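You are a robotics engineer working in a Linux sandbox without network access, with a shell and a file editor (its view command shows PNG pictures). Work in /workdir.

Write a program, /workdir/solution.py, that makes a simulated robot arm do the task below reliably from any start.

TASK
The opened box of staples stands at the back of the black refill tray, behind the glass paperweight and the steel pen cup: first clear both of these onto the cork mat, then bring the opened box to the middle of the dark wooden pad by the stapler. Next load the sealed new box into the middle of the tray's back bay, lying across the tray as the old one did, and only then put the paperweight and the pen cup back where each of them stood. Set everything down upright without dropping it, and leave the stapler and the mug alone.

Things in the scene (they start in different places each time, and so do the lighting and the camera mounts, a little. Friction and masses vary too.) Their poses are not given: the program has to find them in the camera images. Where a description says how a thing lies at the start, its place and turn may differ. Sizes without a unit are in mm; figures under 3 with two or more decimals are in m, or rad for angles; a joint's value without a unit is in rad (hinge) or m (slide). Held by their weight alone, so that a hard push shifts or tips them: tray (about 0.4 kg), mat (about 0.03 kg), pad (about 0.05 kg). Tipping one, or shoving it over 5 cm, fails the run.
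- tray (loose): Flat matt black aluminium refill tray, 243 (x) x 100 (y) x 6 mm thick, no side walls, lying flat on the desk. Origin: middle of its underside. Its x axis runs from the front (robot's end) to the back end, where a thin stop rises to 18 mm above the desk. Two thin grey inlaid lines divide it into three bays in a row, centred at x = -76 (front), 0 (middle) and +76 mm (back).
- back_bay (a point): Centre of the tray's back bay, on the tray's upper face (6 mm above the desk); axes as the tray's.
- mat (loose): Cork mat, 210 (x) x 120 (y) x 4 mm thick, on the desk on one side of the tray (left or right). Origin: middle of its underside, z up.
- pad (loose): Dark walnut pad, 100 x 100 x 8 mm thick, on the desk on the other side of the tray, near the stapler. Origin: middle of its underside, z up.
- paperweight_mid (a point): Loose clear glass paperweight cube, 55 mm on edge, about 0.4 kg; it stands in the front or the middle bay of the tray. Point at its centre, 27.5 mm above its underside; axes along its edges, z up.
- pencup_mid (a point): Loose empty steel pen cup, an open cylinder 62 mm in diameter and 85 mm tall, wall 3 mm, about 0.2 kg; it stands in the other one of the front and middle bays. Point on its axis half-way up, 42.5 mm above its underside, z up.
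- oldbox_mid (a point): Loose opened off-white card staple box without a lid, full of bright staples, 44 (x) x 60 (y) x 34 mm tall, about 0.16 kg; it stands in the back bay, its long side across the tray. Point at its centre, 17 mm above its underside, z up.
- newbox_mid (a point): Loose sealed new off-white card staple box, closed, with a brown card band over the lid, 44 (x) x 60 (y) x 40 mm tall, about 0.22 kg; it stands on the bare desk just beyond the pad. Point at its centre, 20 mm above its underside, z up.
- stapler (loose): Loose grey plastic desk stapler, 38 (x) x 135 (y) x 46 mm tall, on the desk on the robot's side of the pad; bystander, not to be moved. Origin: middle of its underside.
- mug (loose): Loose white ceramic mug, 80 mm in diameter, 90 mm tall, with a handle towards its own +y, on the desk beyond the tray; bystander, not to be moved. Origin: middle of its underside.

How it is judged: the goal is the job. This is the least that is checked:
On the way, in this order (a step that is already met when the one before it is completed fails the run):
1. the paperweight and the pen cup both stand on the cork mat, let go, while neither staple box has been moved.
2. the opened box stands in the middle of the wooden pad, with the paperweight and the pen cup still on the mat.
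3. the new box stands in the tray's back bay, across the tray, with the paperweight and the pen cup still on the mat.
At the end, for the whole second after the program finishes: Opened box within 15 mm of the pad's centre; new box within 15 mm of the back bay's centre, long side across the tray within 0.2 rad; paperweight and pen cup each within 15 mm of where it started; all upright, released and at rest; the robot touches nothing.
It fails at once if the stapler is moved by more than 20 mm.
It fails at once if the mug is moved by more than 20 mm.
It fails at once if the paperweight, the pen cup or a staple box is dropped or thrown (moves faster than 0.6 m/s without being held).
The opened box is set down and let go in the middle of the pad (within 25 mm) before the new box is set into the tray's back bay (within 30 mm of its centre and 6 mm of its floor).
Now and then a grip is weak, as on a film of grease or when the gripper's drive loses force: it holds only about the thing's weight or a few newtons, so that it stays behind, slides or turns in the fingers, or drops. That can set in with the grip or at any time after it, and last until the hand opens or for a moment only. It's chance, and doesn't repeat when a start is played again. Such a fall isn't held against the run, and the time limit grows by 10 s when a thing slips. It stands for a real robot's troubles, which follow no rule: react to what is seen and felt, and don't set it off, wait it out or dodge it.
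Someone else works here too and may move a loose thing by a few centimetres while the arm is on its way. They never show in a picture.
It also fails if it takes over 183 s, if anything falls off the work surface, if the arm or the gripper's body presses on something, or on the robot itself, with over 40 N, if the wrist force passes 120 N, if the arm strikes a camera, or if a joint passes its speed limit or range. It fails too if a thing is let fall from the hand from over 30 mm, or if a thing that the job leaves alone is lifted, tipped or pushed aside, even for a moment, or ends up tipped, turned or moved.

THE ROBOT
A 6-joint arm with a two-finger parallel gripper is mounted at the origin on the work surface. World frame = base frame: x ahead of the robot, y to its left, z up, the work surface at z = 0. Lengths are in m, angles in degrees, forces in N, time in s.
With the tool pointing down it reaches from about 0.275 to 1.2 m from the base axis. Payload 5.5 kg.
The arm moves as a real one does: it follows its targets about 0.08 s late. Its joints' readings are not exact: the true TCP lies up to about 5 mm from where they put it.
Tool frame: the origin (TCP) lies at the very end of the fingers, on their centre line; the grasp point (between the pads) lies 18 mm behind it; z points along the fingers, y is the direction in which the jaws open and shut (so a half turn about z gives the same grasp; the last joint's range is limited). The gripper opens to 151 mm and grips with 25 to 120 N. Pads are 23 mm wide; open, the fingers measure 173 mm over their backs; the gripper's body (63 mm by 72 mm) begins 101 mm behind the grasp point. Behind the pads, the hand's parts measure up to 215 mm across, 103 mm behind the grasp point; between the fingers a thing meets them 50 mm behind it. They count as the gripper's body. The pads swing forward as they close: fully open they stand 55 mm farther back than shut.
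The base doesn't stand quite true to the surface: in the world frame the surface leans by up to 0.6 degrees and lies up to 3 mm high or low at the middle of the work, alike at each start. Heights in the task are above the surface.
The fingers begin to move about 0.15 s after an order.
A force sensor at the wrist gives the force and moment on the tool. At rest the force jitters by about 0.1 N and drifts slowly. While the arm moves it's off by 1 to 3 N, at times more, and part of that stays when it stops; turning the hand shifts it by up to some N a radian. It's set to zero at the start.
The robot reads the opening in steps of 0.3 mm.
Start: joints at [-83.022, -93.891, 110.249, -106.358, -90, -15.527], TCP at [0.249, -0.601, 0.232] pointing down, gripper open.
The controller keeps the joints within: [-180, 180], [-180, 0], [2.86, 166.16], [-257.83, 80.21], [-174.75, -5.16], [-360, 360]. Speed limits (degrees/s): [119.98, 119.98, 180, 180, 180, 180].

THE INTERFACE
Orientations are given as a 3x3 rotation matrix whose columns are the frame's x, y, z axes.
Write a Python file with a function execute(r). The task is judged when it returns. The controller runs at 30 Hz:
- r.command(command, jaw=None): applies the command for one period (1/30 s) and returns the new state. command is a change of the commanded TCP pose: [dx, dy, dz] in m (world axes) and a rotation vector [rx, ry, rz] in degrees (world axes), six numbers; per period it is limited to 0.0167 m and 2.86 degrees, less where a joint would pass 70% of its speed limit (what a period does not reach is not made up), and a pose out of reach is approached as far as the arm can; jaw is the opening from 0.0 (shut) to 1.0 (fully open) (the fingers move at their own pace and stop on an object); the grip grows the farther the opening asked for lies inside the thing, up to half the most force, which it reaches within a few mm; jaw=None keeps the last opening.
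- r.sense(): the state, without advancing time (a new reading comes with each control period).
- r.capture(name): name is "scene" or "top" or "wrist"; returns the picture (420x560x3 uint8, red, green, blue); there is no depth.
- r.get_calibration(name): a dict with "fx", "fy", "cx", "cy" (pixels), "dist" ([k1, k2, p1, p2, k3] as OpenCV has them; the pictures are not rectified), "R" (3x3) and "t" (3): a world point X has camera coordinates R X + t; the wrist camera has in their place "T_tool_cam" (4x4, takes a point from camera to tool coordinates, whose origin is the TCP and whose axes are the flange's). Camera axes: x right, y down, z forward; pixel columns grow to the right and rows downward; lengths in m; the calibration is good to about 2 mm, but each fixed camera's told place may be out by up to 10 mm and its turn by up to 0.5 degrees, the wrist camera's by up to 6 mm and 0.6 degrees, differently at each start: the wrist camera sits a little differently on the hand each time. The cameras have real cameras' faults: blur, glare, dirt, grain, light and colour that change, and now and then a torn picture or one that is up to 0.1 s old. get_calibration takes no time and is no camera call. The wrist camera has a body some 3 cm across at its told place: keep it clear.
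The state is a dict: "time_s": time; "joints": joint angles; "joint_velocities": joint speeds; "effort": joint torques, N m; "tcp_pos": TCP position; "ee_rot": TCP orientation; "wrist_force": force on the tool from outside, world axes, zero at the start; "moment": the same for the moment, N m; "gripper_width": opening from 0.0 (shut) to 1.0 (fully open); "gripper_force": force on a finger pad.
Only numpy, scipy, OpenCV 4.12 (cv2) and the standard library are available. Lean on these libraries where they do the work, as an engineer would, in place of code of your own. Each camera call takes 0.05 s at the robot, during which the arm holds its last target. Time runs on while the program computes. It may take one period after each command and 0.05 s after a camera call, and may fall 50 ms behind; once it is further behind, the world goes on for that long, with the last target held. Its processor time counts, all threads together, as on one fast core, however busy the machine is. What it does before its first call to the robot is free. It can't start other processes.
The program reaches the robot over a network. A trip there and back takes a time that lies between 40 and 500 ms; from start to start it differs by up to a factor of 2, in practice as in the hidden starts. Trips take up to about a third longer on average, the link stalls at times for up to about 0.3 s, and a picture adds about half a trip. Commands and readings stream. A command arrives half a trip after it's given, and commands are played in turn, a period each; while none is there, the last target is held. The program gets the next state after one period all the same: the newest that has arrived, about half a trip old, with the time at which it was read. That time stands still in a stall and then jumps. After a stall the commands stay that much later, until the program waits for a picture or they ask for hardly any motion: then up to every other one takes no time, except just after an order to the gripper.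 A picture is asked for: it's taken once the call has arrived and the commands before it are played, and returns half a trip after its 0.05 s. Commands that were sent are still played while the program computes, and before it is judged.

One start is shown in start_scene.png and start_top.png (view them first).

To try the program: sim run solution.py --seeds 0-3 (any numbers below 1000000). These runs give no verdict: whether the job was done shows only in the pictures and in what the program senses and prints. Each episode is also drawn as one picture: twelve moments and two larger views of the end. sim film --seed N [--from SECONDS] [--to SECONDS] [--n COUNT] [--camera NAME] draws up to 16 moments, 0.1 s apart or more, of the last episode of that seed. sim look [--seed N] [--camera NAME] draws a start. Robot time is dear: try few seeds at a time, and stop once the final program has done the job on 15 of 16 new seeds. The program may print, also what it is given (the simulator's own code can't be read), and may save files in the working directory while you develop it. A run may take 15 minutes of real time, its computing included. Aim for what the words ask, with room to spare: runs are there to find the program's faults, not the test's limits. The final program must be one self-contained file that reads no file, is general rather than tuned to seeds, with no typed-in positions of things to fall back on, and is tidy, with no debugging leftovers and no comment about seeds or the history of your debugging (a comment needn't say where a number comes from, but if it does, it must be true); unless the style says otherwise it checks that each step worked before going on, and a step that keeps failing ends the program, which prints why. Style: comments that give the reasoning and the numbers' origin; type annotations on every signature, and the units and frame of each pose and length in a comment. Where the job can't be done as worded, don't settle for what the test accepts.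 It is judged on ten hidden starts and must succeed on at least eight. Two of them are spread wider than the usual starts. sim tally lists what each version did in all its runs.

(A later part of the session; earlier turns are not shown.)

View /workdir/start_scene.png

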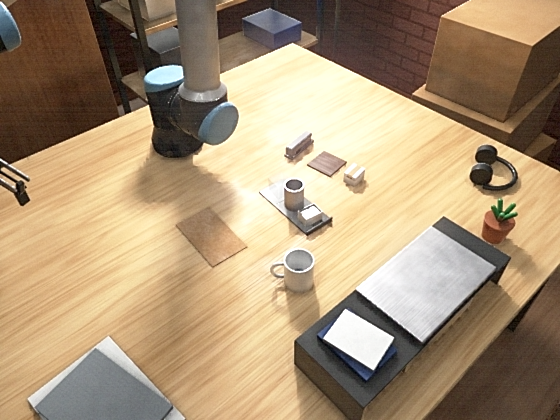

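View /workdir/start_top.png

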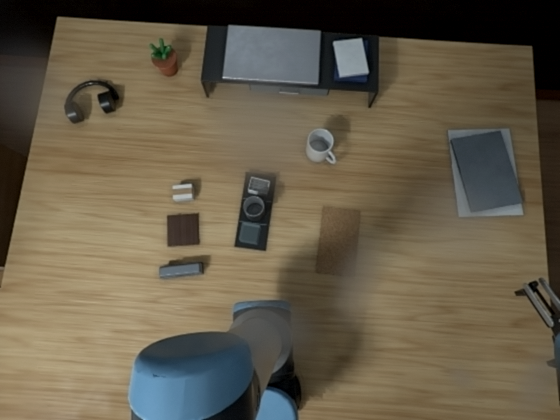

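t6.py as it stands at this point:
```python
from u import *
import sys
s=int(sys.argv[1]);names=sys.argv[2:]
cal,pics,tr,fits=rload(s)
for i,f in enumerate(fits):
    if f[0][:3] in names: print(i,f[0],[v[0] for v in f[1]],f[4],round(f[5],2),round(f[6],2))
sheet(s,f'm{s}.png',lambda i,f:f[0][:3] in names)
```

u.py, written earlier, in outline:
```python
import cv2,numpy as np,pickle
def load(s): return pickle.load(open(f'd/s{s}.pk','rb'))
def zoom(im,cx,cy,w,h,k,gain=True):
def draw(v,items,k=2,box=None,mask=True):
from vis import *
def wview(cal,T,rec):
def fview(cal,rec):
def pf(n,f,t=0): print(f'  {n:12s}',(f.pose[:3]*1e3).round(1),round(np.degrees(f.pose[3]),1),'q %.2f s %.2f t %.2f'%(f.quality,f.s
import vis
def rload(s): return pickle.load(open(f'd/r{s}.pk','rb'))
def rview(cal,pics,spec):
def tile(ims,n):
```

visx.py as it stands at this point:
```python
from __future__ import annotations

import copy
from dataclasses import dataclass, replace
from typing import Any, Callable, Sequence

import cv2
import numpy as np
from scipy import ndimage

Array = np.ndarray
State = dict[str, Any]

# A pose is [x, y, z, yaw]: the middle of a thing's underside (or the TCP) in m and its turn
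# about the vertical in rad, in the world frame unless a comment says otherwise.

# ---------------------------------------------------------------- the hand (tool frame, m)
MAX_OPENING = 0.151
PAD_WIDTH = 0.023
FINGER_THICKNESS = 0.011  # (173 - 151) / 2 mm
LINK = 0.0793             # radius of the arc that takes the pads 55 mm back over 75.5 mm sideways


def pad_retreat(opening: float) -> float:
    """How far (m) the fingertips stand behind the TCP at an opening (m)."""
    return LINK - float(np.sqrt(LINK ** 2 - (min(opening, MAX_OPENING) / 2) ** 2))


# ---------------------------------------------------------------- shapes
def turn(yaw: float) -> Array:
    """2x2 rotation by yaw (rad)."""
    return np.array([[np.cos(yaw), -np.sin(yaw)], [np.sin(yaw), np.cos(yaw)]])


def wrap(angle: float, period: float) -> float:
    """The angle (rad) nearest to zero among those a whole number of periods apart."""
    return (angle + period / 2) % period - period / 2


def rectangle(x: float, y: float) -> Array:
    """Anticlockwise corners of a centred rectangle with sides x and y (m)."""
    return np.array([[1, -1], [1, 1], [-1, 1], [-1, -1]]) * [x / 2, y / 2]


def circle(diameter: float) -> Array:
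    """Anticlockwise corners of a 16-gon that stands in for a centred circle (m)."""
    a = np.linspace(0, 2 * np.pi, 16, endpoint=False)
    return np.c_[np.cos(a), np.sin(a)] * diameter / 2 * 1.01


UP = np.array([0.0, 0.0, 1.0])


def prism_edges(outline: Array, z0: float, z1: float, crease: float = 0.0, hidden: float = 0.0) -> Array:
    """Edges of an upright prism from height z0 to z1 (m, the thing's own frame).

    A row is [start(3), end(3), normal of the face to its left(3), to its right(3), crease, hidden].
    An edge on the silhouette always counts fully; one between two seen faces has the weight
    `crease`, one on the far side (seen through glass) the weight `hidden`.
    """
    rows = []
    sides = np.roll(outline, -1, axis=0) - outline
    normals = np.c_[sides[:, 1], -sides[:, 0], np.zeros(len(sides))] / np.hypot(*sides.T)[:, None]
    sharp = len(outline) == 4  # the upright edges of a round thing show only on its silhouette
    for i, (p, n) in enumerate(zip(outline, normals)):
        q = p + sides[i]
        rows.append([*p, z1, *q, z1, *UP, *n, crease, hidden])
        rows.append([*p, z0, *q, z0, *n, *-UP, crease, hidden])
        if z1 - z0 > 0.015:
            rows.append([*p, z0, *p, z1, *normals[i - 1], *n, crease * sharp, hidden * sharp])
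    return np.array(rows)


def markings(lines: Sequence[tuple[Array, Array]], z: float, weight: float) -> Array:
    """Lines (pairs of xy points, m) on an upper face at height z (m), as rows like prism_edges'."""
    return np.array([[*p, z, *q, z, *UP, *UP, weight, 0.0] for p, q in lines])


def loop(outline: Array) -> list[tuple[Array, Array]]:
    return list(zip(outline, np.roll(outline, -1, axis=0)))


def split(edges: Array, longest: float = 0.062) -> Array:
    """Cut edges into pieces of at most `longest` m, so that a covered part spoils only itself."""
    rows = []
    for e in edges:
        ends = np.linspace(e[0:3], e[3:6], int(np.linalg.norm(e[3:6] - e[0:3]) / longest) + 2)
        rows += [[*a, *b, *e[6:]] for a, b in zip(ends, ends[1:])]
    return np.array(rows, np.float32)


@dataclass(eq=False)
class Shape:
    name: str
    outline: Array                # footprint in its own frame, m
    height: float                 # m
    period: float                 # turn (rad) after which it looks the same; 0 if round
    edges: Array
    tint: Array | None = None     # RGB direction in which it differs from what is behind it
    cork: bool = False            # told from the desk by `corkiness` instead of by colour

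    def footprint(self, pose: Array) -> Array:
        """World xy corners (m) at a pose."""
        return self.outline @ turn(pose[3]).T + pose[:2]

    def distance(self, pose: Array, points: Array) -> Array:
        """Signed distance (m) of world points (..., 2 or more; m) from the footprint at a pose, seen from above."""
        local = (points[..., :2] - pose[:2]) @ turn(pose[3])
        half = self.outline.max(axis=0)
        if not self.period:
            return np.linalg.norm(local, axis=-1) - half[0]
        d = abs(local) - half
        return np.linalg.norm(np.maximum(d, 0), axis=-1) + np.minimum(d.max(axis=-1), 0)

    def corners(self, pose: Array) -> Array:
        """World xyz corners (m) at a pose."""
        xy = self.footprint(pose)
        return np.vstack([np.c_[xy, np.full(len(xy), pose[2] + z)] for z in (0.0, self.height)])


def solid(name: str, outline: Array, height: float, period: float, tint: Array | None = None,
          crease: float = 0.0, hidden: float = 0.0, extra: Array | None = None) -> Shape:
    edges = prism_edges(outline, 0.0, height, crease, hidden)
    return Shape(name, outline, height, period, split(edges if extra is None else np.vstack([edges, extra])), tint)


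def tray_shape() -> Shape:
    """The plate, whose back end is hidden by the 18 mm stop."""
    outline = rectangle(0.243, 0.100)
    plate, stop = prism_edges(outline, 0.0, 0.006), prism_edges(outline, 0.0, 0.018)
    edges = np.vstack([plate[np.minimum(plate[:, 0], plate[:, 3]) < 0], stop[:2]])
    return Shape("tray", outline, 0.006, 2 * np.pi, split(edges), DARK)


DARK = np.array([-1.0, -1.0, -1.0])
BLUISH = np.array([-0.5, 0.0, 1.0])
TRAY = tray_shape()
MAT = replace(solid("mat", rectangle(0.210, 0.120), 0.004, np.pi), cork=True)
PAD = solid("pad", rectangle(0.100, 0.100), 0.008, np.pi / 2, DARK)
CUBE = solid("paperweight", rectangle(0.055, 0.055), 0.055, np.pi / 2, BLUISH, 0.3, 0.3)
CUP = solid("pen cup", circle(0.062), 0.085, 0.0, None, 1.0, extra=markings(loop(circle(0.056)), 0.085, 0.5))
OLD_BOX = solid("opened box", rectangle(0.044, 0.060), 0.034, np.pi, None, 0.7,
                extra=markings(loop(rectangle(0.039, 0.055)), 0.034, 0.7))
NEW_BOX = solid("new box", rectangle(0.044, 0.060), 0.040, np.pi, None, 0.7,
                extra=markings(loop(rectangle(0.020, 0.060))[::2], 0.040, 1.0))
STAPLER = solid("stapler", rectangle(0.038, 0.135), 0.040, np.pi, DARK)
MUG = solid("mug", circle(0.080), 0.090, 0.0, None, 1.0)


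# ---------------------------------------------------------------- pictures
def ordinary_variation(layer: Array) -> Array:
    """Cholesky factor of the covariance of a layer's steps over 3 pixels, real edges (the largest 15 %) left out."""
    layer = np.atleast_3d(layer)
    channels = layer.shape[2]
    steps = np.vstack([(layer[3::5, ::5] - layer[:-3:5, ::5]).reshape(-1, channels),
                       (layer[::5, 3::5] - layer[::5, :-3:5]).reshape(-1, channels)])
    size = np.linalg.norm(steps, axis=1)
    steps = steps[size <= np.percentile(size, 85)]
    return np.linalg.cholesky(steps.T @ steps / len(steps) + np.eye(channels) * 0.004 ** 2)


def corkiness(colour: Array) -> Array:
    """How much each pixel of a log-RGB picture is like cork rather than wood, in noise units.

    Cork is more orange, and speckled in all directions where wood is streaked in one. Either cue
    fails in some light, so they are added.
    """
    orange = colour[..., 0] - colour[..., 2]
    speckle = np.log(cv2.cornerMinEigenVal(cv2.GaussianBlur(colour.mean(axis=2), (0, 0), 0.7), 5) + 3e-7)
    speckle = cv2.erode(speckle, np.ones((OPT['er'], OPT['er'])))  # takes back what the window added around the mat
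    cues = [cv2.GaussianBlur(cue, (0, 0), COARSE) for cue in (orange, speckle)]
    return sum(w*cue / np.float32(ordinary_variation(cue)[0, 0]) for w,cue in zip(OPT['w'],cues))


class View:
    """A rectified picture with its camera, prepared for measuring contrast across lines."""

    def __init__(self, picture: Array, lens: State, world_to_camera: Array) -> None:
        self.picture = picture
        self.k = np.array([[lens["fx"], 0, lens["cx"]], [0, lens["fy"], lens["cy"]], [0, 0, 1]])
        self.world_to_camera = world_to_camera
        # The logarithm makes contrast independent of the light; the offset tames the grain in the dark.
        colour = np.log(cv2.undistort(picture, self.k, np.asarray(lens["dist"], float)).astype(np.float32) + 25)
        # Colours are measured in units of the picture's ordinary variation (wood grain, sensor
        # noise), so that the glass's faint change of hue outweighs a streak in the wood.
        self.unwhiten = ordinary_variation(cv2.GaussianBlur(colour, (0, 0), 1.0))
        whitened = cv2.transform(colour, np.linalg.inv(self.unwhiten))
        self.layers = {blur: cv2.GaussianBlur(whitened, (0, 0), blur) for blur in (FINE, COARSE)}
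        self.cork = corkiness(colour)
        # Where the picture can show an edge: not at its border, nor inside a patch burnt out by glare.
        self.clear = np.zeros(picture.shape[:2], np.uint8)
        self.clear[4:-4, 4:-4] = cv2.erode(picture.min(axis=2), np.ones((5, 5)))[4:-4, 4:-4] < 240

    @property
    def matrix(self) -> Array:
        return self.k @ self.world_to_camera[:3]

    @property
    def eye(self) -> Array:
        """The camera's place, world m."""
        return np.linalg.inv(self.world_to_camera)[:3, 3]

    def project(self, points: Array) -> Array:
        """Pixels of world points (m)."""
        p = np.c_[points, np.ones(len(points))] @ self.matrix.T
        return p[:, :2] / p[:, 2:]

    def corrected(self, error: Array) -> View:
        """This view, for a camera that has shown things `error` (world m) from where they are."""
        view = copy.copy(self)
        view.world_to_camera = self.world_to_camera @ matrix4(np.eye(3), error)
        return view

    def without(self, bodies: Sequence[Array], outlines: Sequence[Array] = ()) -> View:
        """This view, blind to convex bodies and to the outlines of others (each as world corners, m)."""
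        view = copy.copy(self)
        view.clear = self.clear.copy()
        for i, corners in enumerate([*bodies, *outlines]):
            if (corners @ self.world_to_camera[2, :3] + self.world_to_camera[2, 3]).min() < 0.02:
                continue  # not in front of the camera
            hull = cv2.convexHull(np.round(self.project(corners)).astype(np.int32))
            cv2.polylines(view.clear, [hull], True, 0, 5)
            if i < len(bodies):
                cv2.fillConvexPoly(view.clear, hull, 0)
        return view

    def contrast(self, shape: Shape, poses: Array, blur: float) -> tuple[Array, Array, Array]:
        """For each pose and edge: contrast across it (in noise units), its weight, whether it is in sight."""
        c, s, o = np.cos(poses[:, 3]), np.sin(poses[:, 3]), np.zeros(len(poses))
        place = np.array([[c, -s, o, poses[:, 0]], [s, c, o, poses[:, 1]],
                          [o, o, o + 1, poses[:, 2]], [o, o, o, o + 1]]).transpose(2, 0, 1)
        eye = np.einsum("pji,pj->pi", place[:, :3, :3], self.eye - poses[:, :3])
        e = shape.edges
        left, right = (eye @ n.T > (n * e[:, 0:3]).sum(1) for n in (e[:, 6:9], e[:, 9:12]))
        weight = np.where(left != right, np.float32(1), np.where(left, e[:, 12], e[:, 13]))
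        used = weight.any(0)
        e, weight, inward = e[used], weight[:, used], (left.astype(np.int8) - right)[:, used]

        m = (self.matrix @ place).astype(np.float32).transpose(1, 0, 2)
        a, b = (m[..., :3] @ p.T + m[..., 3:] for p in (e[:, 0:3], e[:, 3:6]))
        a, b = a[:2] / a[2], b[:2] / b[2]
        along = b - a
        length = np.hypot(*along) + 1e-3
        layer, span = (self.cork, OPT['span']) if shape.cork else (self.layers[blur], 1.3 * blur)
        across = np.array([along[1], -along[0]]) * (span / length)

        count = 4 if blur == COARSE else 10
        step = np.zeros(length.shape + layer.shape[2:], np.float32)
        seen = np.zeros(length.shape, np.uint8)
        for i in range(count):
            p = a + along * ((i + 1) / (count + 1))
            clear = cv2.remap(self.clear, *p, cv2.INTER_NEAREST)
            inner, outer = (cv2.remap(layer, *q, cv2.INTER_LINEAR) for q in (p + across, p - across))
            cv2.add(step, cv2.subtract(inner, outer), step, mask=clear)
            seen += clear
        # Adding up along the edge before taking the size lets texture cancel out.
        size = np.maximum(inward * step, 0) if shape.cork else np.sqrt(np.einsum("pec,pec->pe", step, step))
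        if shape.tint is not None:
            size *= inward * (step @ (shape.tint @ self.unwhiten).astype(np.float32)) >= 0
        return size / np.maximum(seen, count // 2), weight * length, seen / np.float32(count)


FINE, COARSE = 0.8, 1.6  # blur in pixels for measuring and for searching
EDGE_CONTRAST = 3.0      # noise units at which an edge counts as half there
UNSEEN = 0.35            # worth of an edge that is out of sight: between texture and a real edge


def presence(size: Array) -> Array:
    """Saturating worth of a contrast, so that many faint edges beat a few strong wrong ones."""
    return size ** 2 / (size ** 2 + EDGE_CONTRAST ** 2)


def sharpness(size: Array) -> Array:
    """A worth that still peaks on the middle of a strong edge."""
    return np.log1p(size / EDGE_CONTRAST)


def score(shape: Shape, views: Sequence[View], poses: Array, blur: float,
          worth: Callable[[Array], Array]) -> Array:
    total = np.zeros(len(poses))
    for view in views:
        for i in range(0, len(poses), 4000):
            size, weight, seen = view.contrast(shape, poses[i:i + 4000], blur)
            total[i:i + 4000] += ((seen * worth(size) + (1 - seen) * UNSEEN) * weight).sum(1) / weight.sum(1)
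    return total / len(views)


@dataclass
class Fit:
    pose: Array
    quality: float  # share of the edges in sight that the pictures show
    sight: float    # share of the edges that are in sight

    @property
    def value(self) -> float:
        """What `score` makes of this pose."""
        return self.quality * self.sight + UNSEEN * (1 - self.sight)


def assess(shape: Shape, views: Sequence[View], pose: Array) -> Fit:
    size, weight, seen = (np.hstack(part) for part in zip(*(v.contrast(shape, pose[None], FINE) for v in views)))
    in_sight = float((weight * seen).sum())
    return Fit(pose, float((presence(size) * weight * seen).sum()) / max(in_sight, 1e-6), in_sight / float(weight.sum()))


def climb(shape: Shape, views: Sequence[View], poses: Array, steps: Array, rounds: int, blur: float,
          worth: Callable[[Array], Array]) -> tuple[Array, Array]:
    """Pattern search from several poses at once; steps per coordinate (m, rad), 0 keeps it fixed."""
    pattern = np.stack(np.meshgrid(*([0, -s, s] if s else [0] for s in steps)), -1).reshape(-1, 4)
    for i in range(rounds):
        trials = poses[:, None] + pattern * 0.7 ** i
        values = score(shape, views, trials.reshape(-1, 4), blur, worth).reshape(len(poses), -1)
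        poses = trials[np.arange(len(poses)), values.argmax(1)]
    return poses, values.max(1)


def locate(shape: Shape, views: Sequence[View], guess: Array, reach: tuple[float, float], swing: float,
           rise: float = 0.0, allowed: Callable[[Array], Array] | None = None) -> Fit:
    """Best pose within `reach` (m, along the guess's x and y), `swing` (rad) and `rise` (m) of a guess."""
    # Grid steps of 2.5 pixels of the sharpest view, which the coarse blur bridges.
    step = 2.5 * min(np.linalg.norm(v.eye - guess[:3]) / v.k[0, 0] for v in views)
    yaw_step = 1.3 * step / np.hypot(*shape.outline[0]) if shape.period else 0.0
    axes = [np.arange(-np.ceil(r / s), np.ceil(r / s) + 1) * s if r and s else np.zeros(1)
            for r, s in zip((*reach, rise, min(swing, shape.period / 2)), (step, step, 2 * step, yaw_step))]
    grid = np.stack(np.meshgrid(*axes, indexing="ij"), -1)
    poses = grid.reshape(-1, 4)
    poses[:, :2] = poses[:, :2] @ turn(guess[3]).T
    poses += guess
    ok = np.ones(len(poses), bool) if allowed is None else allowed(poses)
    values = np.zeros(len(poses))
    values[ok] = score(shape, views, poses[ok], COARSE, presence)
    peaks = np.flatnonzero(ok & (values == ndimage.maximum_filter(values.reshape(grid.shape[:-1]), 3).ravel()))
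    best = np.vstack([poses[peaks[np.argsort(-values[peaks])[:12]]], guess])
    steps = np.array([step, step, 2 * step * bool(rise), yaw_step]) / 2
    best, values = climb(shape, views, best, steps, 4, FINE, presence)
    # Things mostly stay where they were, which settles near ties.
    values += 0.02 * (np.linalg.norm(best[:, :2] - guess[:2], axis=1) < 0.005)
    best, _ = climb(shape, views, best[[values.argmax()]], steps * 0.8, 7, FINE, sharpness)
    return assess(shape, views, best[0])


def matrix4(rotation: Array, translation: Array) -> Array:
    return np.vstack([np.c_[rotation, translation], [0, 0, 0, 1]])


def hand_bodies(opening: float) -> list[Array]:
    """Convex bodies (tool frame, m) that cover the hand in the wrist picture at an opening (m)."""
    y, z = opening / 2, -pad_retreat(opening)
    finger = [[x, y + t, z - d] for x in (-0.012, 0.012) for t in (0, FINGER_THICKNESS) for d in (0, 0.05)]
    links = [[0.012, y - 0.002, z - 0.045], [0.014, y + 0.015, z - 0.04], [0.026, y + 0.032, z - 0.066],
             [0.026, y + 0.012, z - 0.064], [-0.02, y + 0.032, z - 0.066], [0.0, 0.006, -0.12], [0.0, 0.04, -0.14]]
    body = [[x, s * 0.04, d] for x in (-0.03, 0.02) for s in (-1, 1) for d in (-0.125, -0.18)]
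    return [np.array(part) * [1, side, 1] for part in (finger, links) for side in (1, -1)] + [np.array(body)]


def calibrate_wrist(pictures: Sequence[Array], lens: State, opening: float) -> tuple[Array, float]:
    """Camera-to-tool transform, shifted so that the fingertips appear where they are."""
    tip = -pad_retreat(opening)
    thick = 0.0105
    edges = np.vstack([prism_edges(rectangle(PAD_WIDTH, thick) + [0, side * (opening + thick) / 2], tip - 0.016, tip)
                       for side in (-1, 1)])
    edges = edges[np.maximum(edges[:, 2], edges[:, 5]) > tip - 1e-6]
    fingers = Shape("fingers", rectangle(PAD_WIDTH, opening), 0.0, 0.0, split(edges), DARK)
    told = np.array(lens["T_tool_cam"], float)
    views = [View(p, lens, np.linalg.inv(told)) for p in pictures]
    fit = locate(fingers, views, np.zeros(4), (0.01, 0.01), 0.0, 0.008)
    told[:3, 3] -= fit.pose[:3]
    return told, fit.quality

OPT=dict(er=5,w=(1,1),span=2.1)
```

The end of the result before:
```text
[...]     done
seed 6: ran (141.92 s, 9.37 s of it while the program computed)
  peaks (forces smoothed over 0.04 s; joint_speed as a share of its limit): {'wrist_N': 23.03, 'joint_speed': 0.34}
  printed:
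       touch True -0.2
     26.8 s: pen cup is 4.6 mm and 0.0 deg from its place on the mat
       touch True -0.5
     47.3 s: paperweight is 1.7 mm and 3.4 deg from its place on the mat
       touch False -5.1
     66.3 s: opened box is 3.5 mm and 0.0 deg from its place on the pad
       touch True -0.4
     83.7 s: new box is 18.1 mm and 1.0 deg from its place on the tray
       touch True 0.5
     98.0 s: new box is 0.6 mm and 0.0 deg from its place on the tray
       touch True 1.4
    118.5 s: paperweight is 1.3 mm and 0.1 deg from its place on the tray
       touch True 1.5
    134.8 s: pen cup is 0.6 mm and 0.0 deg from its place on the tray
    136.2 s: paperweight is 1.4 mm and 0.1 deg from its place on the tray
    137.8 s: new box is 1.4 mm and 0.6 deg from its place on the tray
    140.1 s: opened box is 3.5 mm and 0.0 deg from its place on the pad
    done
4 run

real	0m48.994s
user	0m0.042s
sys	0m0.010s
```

```bash
cd /workdir; python3 t6.py 23 ope; python3 t6.py 6 tra new; python3 t6.py 5 tra; python3 t6.py 29 tra; python3 -c "
from u import *
cal,pics,tr,fits=rload(6)
for c,j,s in tr[::4]:
  if 53<s['time_s']<65: print(round(s['time_s'],2),s['tcp_pos'][2].round(4),round(s['wrist_force'][2],1),round(s['gripper_width']*151,1),round(s['gripper_force'],1),end=' | ')
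"
```

View /workdir/m23.png

View /workdir/m6.png

```text
5 opened box [3, 4] [ 0.6397  0.0709  0.004  -0.1   ] 0.98 1.0
27 opened box [14] [ 0.6409  0.0731  0.004  -0.1107] 0.99 1.0
28 opened box [15] [ 0.6491  0.0727  0.004  -0.1079] 0.89 1.0
30 opened box [16] [ 0.6439  0.0703  0.004  -0.1097] 0.96 1.0
31 opened box [17] [ 0.649   0.0727  0.004  -0.1137] 0.92 1.0
33 opened box [18] [ 0.6441  0.0727  0.004  -0.1111] 0.94 1.0
34 opened box [19] [ 0.6493  0.0714  0.004  -0.1428] 0.88 1.0
36 opened box [20] [ 0.6427  0.0708  0.004  -0.0991] 0.98 1.0
37 opened box [21] [ 0.6488  0.0705  0.004  -0.0969] 0.89 1.0
0 tray [0] [ 0.51    0.0676  0.     -0.0545] 0.98 1.0
2 tray [3, 4] [ 0.506   0.0677 -0.0006 -0.0557] 0.95 0.96
11 new box [0] [ 0.5715 -0.1706 -0.0006 -0.1398] 0.89 1.0
34 tray [20] [ 0.5192  0.0675 -0.0006 -0.0625] 0.89 0.81
35 new box [20] [ 0.5695 -0.1692 -0.0006 -0.134 ] 0.95 1.0
36 new box [21] [ 0.57   -0.17   -0.0006 -0.146 ] 0.89 1.0
37 tray [22] [ 0.5246  0.0641 -0.0006 -0.0415] 0.87 0.38
38 tray [23] [ 0.5224  0.0655 -0.0006 -0.0603] 0.88 0.35
39 tray [24] [ 0.507   0.0667 -0.0006 -0.0552] 0.98 0.86
40 new box [24] [ 0.6009  0.0614  0.0054 -0.038 ] 0.97 1.0
41 tray [25] [ 0.5068  0.067  -0.0006 -0.0538] 0.98 0.85
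42 new box [25] [ 0.6012  0.0616  0.0054 -0.0323] 0.98 1.0
43 new box [26] [ 0.6015  0.0611  0.0054 -0.0353] 0.86 1.0
44 tray [27] [ 0.5054  0.0669 -0.0006 -0.057 ] 0.95 0.35
45 tray [28] [ 0.5078  0.0668 -0.0006 -0.0552] 0.97 1.0
46 new box [28] [ 0.5832  0.0631  0.0054 -0.0552] 0.98 1.0
47 tray [29] [ 0.5117  0.0671 -0.0006 -0.0541] 0.99 0.57
50 tray [31] [ 0.5146  0.0675 -0.0006 -0.0586] 0.96 0.63
51 tray [32] [ 0.5087  0.0682 -0.0006 -0.0513] 0.96 0.64
53 tray [33] [ 0.5105  0.066  -0.0006 -0.0574] 0.98 0.75
56 tray [35] [ 0.5084  0.0673 -0.0006 -0.0596] 0.97 0.63
57 tray [36] [ 0.5069  0.0678 -0.0006 -0.0575] 0.98 0.89
59 tray [37] [ 0.5086  0.0683 -0.0006 -0.0508] 0.96 0.63
61 tray [38] [ 0.5078  0.0671 -0.0006 -0.0548] 0.98 0.84
62 new box [38] [ 0.5828  0.0632  0.0054 -0.0495] 0.98 1.0
0 tray [0] [ 0.5387  0.0947  0.     -0.1163] 0.99 1.0
2 tray [3, 4] [ 0.5354  0.093  -0.0006 -0.1111] 0.96 0.95
32 tray [18] [ 0.537   0.0944 -0.0006 -0.1083] 0.99 0.79
35 tray [20] [ 0.5341  0.0936 -0.0006 -0.1072] 0.99 0.34
36 tray [21] [ 0.5359  0.0933 -0.0006 -0.1087] 0.99 0.86
38 tray [22] [ 0.5371  0.0914 -0.0006 -0.1085] 0.99 0.63
41 tray [24] [ 0.5357  0.0938 -0.0006 -0.109 ] 0.99 0.59
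42 tray [25] [ 0.5359  0.0934 -0.0006 -0.1071] 0.99 1.0
44 tray [26] [ 0.5335  0.0916 -0.0006 -0.1118] 0.99 0.34
47 tray [28] [ 0.5312  0.094  -0.0006 -0.1085] 0.99 0.8
48 tray [29] [ 0.5352  0.0937 -0.0006 -0.1098] 0.98 0.57
50 tray [30] [ 0.5314  0.0943 -0.0006 -0.1139] 0.98 0.88
52 tray [31] [ 0.536   0.0934 -0.0006 -0.1092] 0.99 0.85
0 tray [0] [ 0.5817  0.079   0.     -0.1121] 0.99 1.0
2 tray [3, 4] [ 0.5803  0.0794 -0.0015 -0.1096] 0.92 1.0
35 tray [21] [ 0.5845  0.0768 -0.0015 -0.1076] 0.98 0.99
38 tray [23] [ 0.5841  0.077  -0.0015 -0.1089] 0.98 0.98
40 tray [24] [ 0.5844  0.0768 -0.0015 -0.1076] 0.98 0.98
43 tray [26] [ 0.5845  0.0776 -0.0015 -0.1135] 0.96 0.36
44 tray [27] [ 0.5803  0.0782 -0.0015 -0.1076] 0.95 1.0
46 tray [28] [ 0.5762  0.0832 -0.0015 -0.1119] 0.85 0.56
49 tray [30] [ 0.5755  0.0799 -0.0015 -0.1057] 0.94 0.67
50 tray [31] [ 0.5797  0.0802 -0.0015 -0.1047] 0.94 0.66
52 tray [32] [ 0.5765  0.0816 -0.0015 -0.1094] 0.84 0.74
55 tray [34] [ 0.5831  0.0781 -0.0015 -0.1047] 0.95 0.63
56 tray [35] [ 0.5796  0.0792 -0.0015 -0.1047] 0.97 0.87
58 tray [36] [ 0.5812  0.0802 -0.0015 -0.1031] 0.95 0.61
60 tray [37] [ 0.5802  0.078  -0.0015 -0.1063] 0.96 0.88
53.08 0.0094 -0.0 96.0 0.0 | 53.23 0.0095 -0.4 93.4 0.0 | 53.37 0.0095 -0.2 71.1 0.0 | 53.5 0.01 9.5 58.1 63.2 | 53.62 0.01 4.8 58.1 63.3 | 53.76 0.0099 -0.4 59.1 31.5 | 53.9 0.0129 -2.2 59.1 30.1 | 54.03 0.0212 -2.2 59.1 30.1 | 54.17 0.0318 -1.6 59.1 30.1 | 54.29 0.0417 -1.2 59.1 30.1 | 54.4 0.0494 -1.2 59.1 30.1 | 54.57 0.055 -1.1 59.1 30.1 | 54.7 0.0554 -1.7 59.1 30.1 | 54.83 0.0554 -1.6 59.1 30.1 | 54.94 0.0554 -1.5 59.1 30.1 | 55.09 0.0554 -1.9 59.1 30.1 | 55.22 0.0554 -2.0 59.1 30.1 | 55.36 0.0554 -1.3 59.1 30.1 | 55.5 0.0554 -2.3 59.1 30.1 | 55.62 0.0554 -1.7 59.1 30.1 | 55.76 0.0554 -1.5 59.1 30.1 | 55.89 0.0554 -0.7 59.1 30.1 | 56.01 0.0554 -1.3 59.1 30.1 | 56.13 0.0554 -1.2 59.1 30.1 | 56.3 0.0554 -1.1 59.1 30.1 | 56.43 0.0554 -1.3 59.1 30.1 | 56.57 0.0554 -0.9 59.1 30.1 | 56.69 0.0554 -0.7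 59.1 30.1 | 56.83 0.0554 -1.7 59.1 30.1 | 56.96 0.0554 -1.3 59.1 30.1 | 57.09 0.0554 -1.7 59.1 30.1 | 57.61 0.0554 -1.6 59.1 30.1 | 57.72 0.0554 -1.7 59.1 30.1 | 57.88 0.0554 -1.9 59.1 30.1 | 58.02 0.0554 -1.7 59.1 30.1 | 58.45 0.0554 -1.4 59.1 30.1 | 58.58 0.0551 -1.0 59.1 30.1 | 58.72 0.0533 -1.4 59.1 30.1 | 58.86 0.0513 -1.4 59.1 30.1 | 58.98 0.0496 -1.6 59.1 30.1 | 59.12 0.0476 -1.5 59.1 30.1 | 59.26 0.0456 -1.8 59.1 30.1 | 59.38 0.044 -1.4 59.1 30.1 | 59.52 0.042 -1.5 59.1 30.1 | 59.66 0.0401 -1.6 59.1 30.1 | 59.77 0.0385 -1.6 59.1 30.1 | 59.92 0.0363 -1.4 59.1 30.1 | 60.06 0.0345 -1.3 59.1 30.1 | 60.17 0.0329 -1.1 59.1 30.1 | 60.32 0.0309 -1.4 59.1 30.1 | 60.44 0.0293 -1.7 59.1 30.1 | 60.58 0.0274 -1.8 59.1 30.1 | 60.73 0.0255 -1.7 59.1 30.1 | 60.86 0.0236 -1.2 59.1 30.1 | 60.98 0.022 -1.6 59.1 30.1 | 61.12 0.02 -1.5 59.1 30.1 | 61.24 0.0184 -1.7 59.1 30.1 | 61.36 0.017 -1.7 59.1 30.1 | 61.52 0.0163 -1.3 59.1 30.1 | 61.58 0.0161 -1.5 59.1 30.1 | 61.78 0.0149 -1.3 59.1 30.1 | 61.92 0.0145 -1.2 59.1 30.1 | 62.05 0.0136 -1.7 59.1 30.1 | 62.18 0.0129 -1.7 59.1 30.1 | 62.3 0.0123 2.9 59.1 30.1 | 62.45 0.0116 2.9 59.1 30.1 | 62.58 0.011 3.1 59.1 30.1 | 62.73 0.0103 2.8 59.4 30.1 | 62.86 0.0097 2.9 59.4 30.1 | 62.98 0.0091 2.9 59.4 30.1 | 63.11 0.0085 3.0 59.4 30.1 | 63.25 0.0078 3.0 59.4 30.1 | 63.36 0.0073 2.8 59.4 30.1 | 63.52 0.0066 3.1 59.4 30.1 | 63.66 0.0059 3.0 59.4 30.1 | 63.79 0.0056 2.9 59.4 30.1 | 63.92 0.0055 0.3 72.4 0.0 | 64.05 0.0055 0.3 93.6 0.0 | 64.18 0.0055 0.0 96.0 0.0 | 64.32 0.0055 -0.0 96.0 0.0 | 64.45 0.0077 -1.2 96.0 0.0 | 64.59 0.0197 -0.9 96.0 0.0 | 64.7 0.0356 -0.5 96.0 0.0 | 64.86 0.061 0.1 96.0 0.0 | 64.97 0.0784 -0.8 96.0 0.0 |
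```

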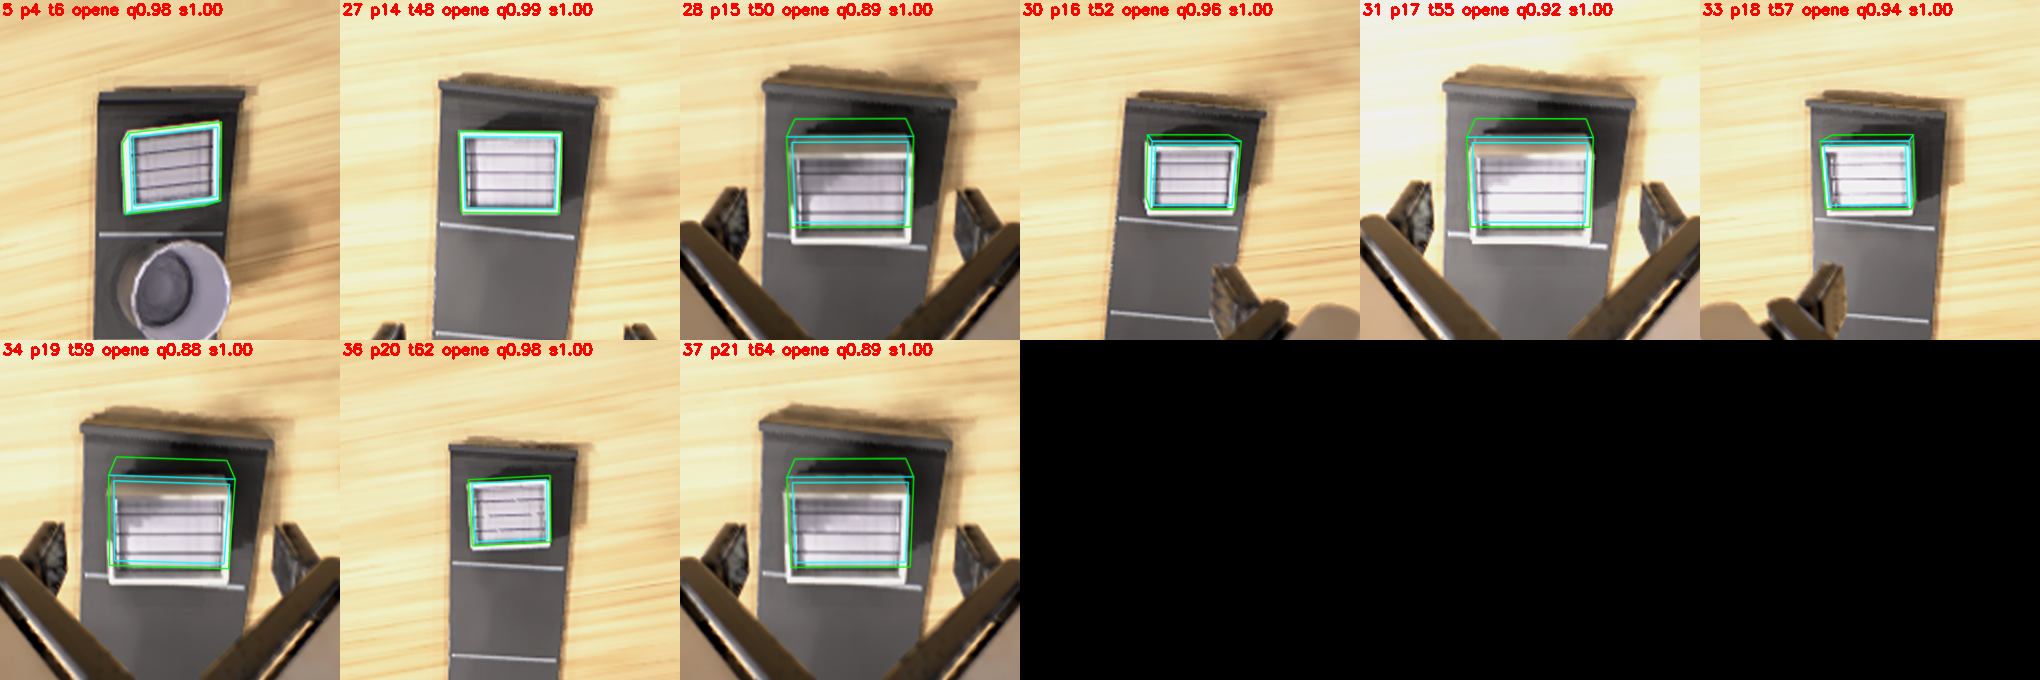

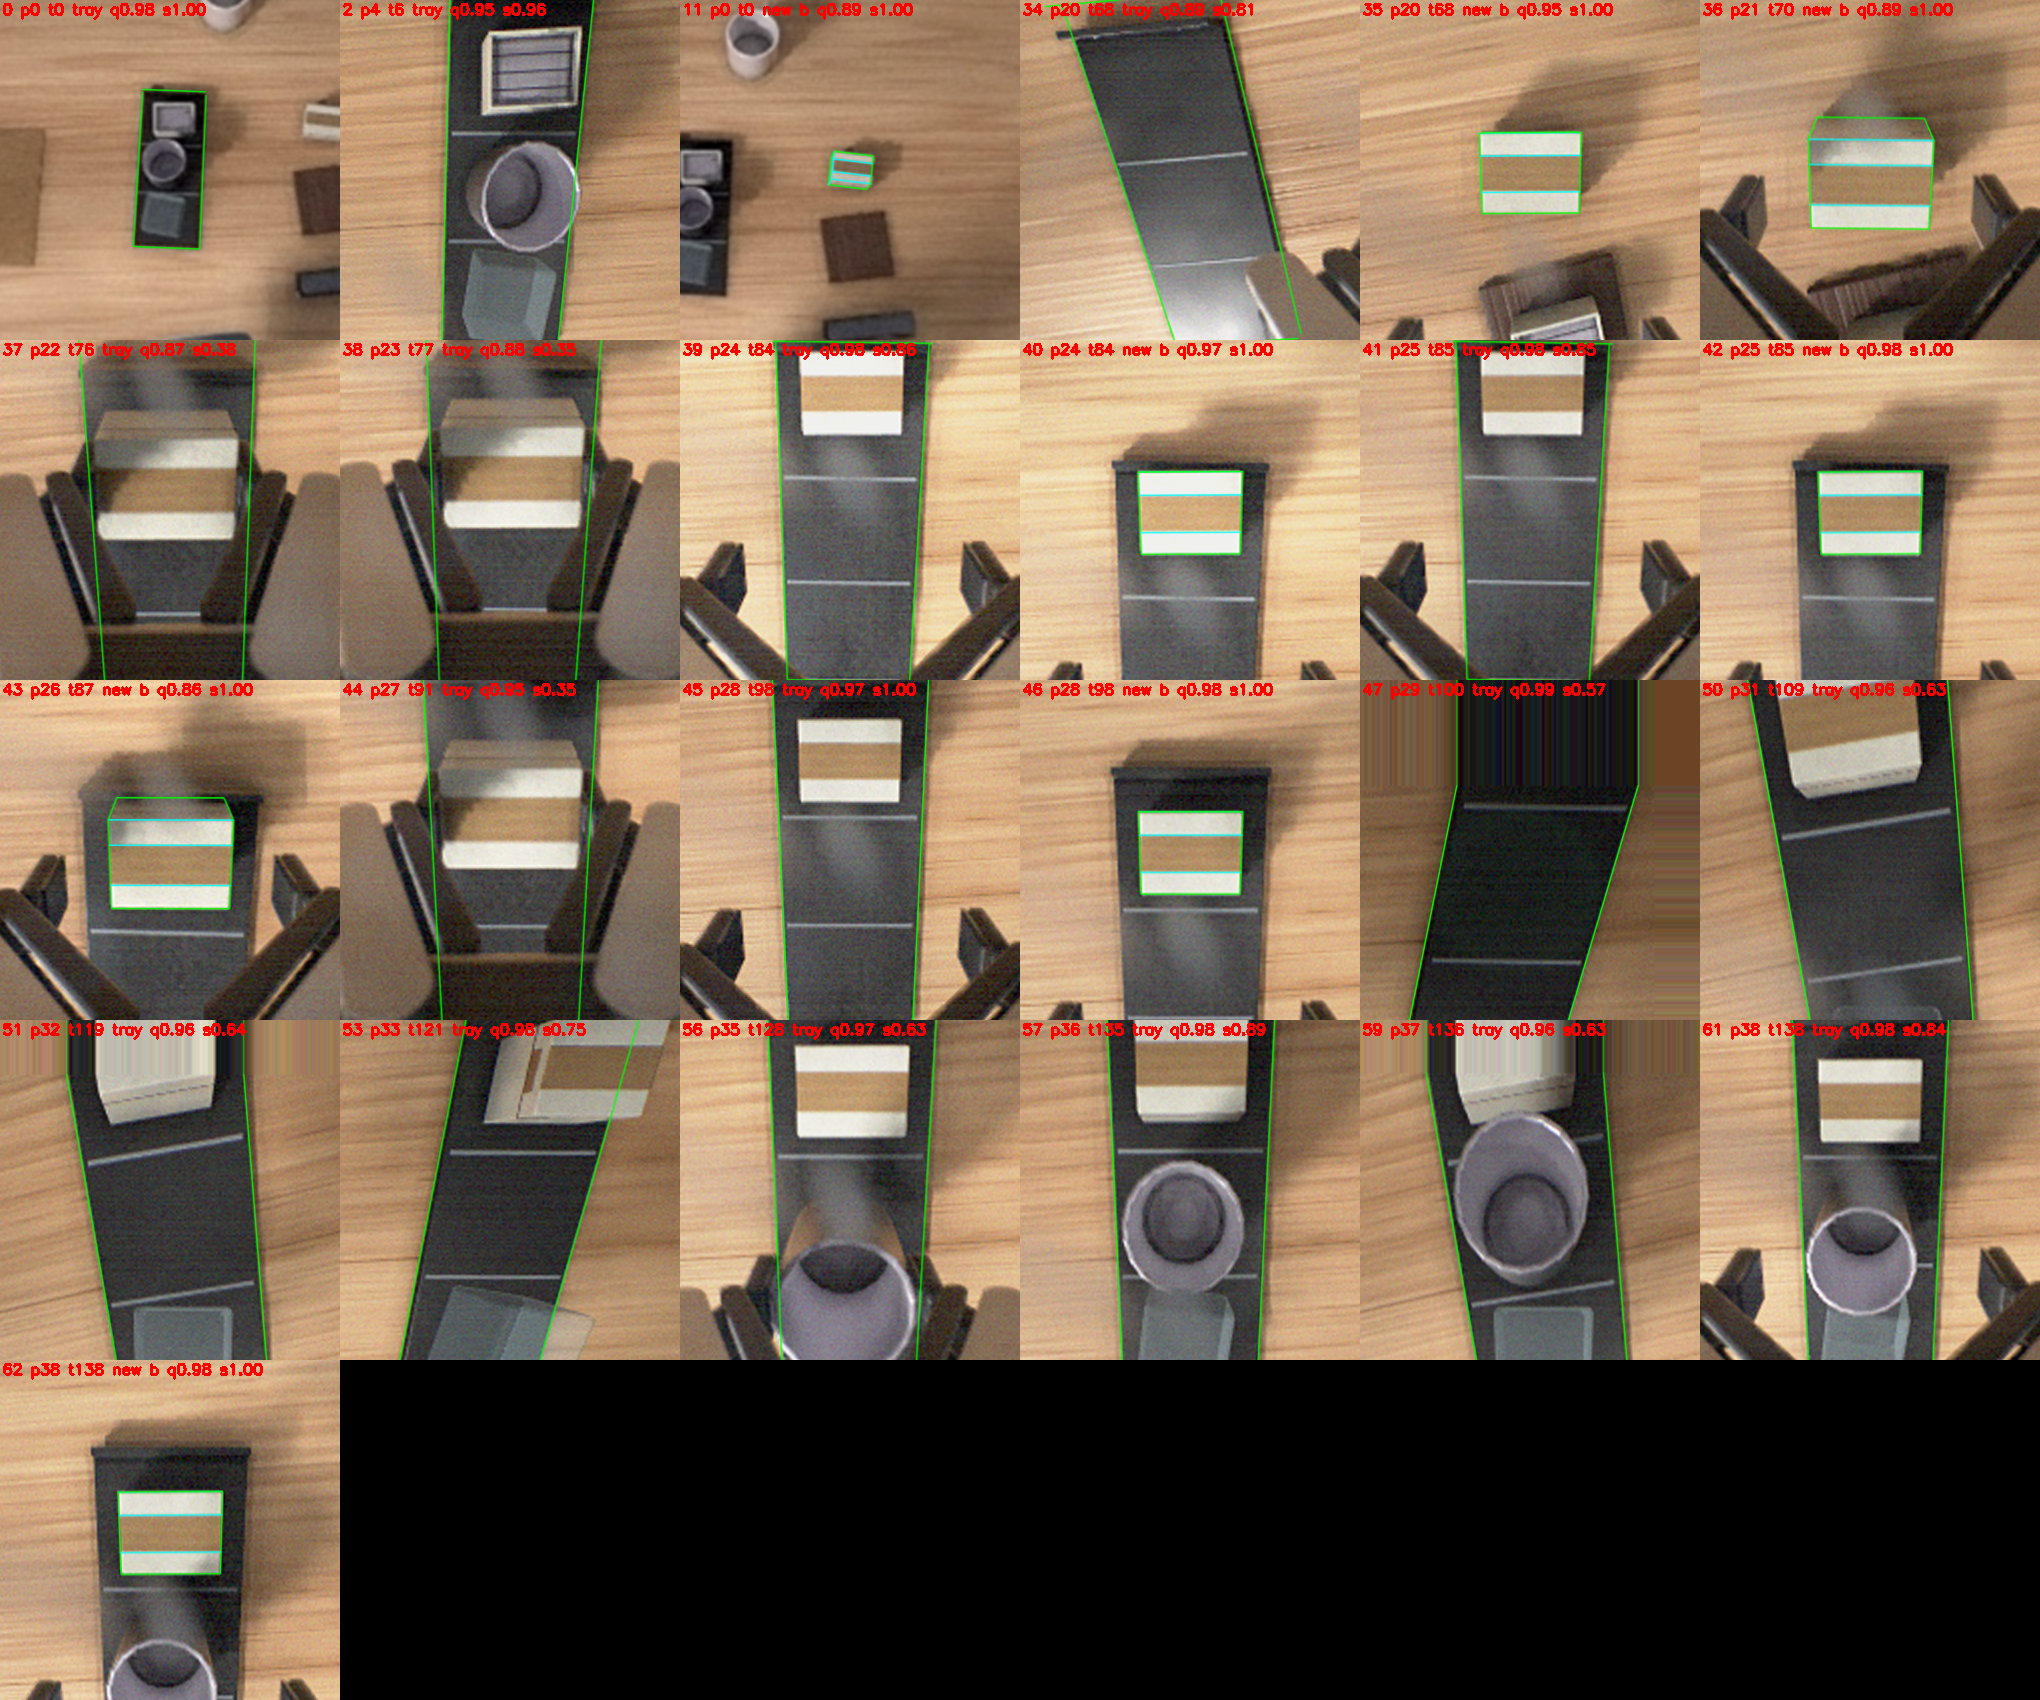

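```bash
cd /workdir; python3 - <<'E'
s=open('vis.py').read()
s=s.replace("best, values = climb(shape, views, best, steps, 4, FINE, presence)","best, values = climb(shape, views, best, steps, OPT['n'], FINE, rank)")
s=s.replace("poses[ok], COARSE, presence)","poses[ok], COARSE, rank)")
s=s.replace("values += 0.02 *","values += 0.0 *")
s=s.replace("    return assess(shape, views, best[0])","    f=assess(shape, views, best[0]);f.margin=values.max()-values[np.linalg.norm((allb-allb[values.argmax()])[:,:2],axis=1)>.006].max(initial=0);return f")
s=s.replace("    # Things mostly","    allb=best\n    # Things mostly")
s+='''
OPT=dict(lam=0,n=4,ec=3)
def rank(size): return (size**2/(size**2+OPT['ec']**2)+OPT['lam']*sharpness(size))/(1+OPT['lam'])
TRAY2=replace(TRAY,edges=np.vstack([TRAY.edges,split(markings([([x+d,-.044],[x+d,.044]) for x in (-.038,.038) for d in (-.0012,.0012)],.006,.5))]))
'''
open('visx.py','w').write(s)
E
cat > t10.py <<'E'
import visx as V,u,cv2,numpy as np,sys
from multiprocessing import Pool
cv2.setNumThreads(1)
SH={s.name:s for s in (V.TRAY,V.PAD,V.CUBE,V.CUP,V.OLD_BOX,V.NEW_BOX)}
VAR=[dict(lam=0,ec=3),dict(lam=.25,ec=3),dict(lam=.6,ec=3),dict(lam=0,ec=8),dict(lam=2,ec=3),dict(lam=.6,ec=3,t2=1)]
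def job(s):
    cal,pics,tr,fits=u.rload(s);out=[];rng=np.random.default_rng(s)
    W=[(i,f) for i,f in enumerate(fits) if f[0] in SH and pics[f[1][0][0]][0]=='wrist' and f[5]>.5]
    for i,f in W:
        if len(f[1])>1: continue
        near=[g for j,g in W if g[0]==f[0] and np.linalg.norm((g[4]-f[4])[:2])<(.03 if f[0]=='tray' else .012) and (abs(j-i)<(100 if f[0] in('tray','pad') else 9))]
        truth=max(near,key=lambda g:g[5]*g[6])[4]
        spec=f[1][0];v=V.View(pics[spec[0]][1],cal['wrist'],spec[1]);v.clear=np.unpackbits(spec[2]).reshape(420,560)
        g=f[4]+[*rng.uniform(-.02,.02,2),0,0];r=[]
        for o in VAR:
            V.OPT.update(o);sh=V.TRAY2 if f[0]=='tray' and 't2' in o else SH[f[0]]
            x=V.locate(sh,[v],g,(.05,.05),.2);r.append((np.linalg.norm((x.pose-truth)[:2])*1e3,x.margin))
        out.append((s,i,f[0],r))
    return out
if __name__=='__main__':
    R=sum(Pool(4).map(job,[int(a) for a in sys.argv[1:]]),[])
    np.set_printoptions(precision=3,suppress=True,linewidth=150)
    for n in SH:
        A=np.array([x[3] for x in R if x[2]==n]);print(n,len(A),'bad',(A[...,0]>5.5).sum(0),'margin p5',np.percentile(A[...,1],5,axis=0),'med',np.median(A[...,1],0))
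    for x in R:
        if max(e for e,m in x[3])>5.5: print(x[:3],np.round([e for e,m in x[3]]))
E
OMP_NUM_THREADS=1 python3 t10.py 0 1 2 3 4 5 6 14 23 29
```

```text
tray 106 bad [26 21 20 16 20 14] margin p5 [0.003 0.009 0.011 0.006 0.011 0.029] med [0.083 0.123 0.151 0.107 0.208 0.231]
pad 51 bad [0 0 0 2 1 0] margin p5 [0.066 0.114 0.143 0.114 0.162 0.143] med [0.237 0.302 0.371 0.27  0.438 0.371]
paperweight 66 bad [0 0 0 4 0 0] margin p5 [0.161 0.177 0.188 0.043 0.199 0.188] med [0.314 0.361 0.397 0.238 0.492 0.397]
pen cup 57 bad [0 0 0 0 0 0] margin p5 [0.148 0.197 0.251 0.145 0.336 0.251] med [0.36  0.458 0.519 0.29  0.633 0.519]
opened box 54 bad [6 8 8 3 7 8] margin p5 [0.033 0.063 0.051 0.06  0.056 0.051] med [0.117 0.252 0.353 0.233 0.508 0.353]
new box 42 bad [2 2 2 2 2 2] margin p5 [0.115 0.193 0.215 0.102 0.27  0.215] med [0.175 0.273 0.341 0.225 0.458 0.341]
(0, 34, 'tray') [10.  5.  5.  5.  5.  5.]
(0, 40, 'tray') [6. 6. 6. 6. 6. 2.]
(0, 41, 'tray') [44. 44. 38.  1. 44.  3.]
(0, 46, 'tray') [7. 3. 3. 6. 3. 1.]
(1, 34, 'tray') [6. 6. 6. 6. 6. 6.]
(1, 37, 'tray') [7. 7. 7. 7. 7. 7.]
(1, 43, 'tray') [12. 12. 12. 12.  7.  7.]
(1, 47, 'tray') [ 0.  0.  0. 44.  0. 44.]
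(1, 49, 'tray') [8. 4. 4. 4. 4. 4.]
(2, 48, 'tray') [44. 43. 43.  0. 44.  1.]
(2, 56, 'tray') [42.  0.  0.  1.  0.  0.]
(3, 54, 'tray') [ 0.  0.  0.  0.  0. 34.]
(4, 29, 'opened box') [5. 8. 8. 1. 8. 8.]
(4, 30, 'pad') [5. 5. 5. 6. 6. 5.]
(4, 32, 'opened box') [4. 8. 8. 8. 8. 8.]
(4, 43, 'tray') [7. 7. 7. 7. 7. 8.]
(4, 46, 'tray') [8. 8. 8. 8. 8. 5.]
(4, 49, 'tray') [7. 6. 8. 7. 8. 8.]
(4, 53, 'tray') [7. 4. 4. 4. 4. 4.]
(5, 48, 'tray') [45. 45. 45.  1. 40.  1.]
(6, 22, 'paperweight') [0. 0. 0. 8. 1. 0.]
(6, 34, 'tray') [11. 11.  3.  3.  3.  3.]
(6, 37, 'tray') [17. 17. 17.  4. 17. 17.]
(6, 38, 'tray') [16. 16. 15.  4. 15. 15.]
(6, 50, 'tray') [7. 7. 7. 7. 7. 2.]
(6, 57, 'tray') [5. 6. 1. 1. 1. 5.]
(14, 29, 'opened box') [11. 11. 11.  1. 11. 11.]
(14, 32, 'opened box') [10. 11. 11.  1.  1. 11.]
(14, 37, 'tray') [6. 6. 6. 6. 6. 5.]
(14, 52, 'tray') [6. 6. 6. 6. 6. 1.]
(14, 53, 'tray') [42. 42. 42.  4. 42.  4.]
(23, 28, 'opened box') [8. 8. 8. 1. 8. 8.]
(23, 29, 'pad') [ 0.  0.  0. 20.  0.  0.]
(23, 31, 'opened box') [8. 8. 8. 8. 8. 8.]
(23, 34, 'opened box') [9. 8. 8. 8. 8. 8.]
(23, 37, 'opened box') [7. 7. 7. 3. 7. 7.]
(29, 23, 'paperweight') [ 1.  1.  1. 12.  1.  1.]
(29, 27, 'paperweight') [ 0.  0.  0. 73.  0.  0.]
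(29, 36, 'new box') [6. 6. 6. 6. 6. 6.]
(29, 37, 'new box') [6. 6. 6. 6. 6. 6.]
(29, 46, 'tray') [10. 10. 10. 10. 10. 11.]
(29, 48, 'paperweight') [ 2.  2.  2. 89.  2.  2.]
(29, 49, 'tray') [ 5.  5.  5. 11.  5.  6.]
(29, 50, 'tray') [6. 6. 6. 6. 6. 7.]
(29, 52, 'tray') [9. 9. 9. 9. 9. 9.]
(29, 56, 'tray') [6. 5. 6. 5. 6. 6.]
```

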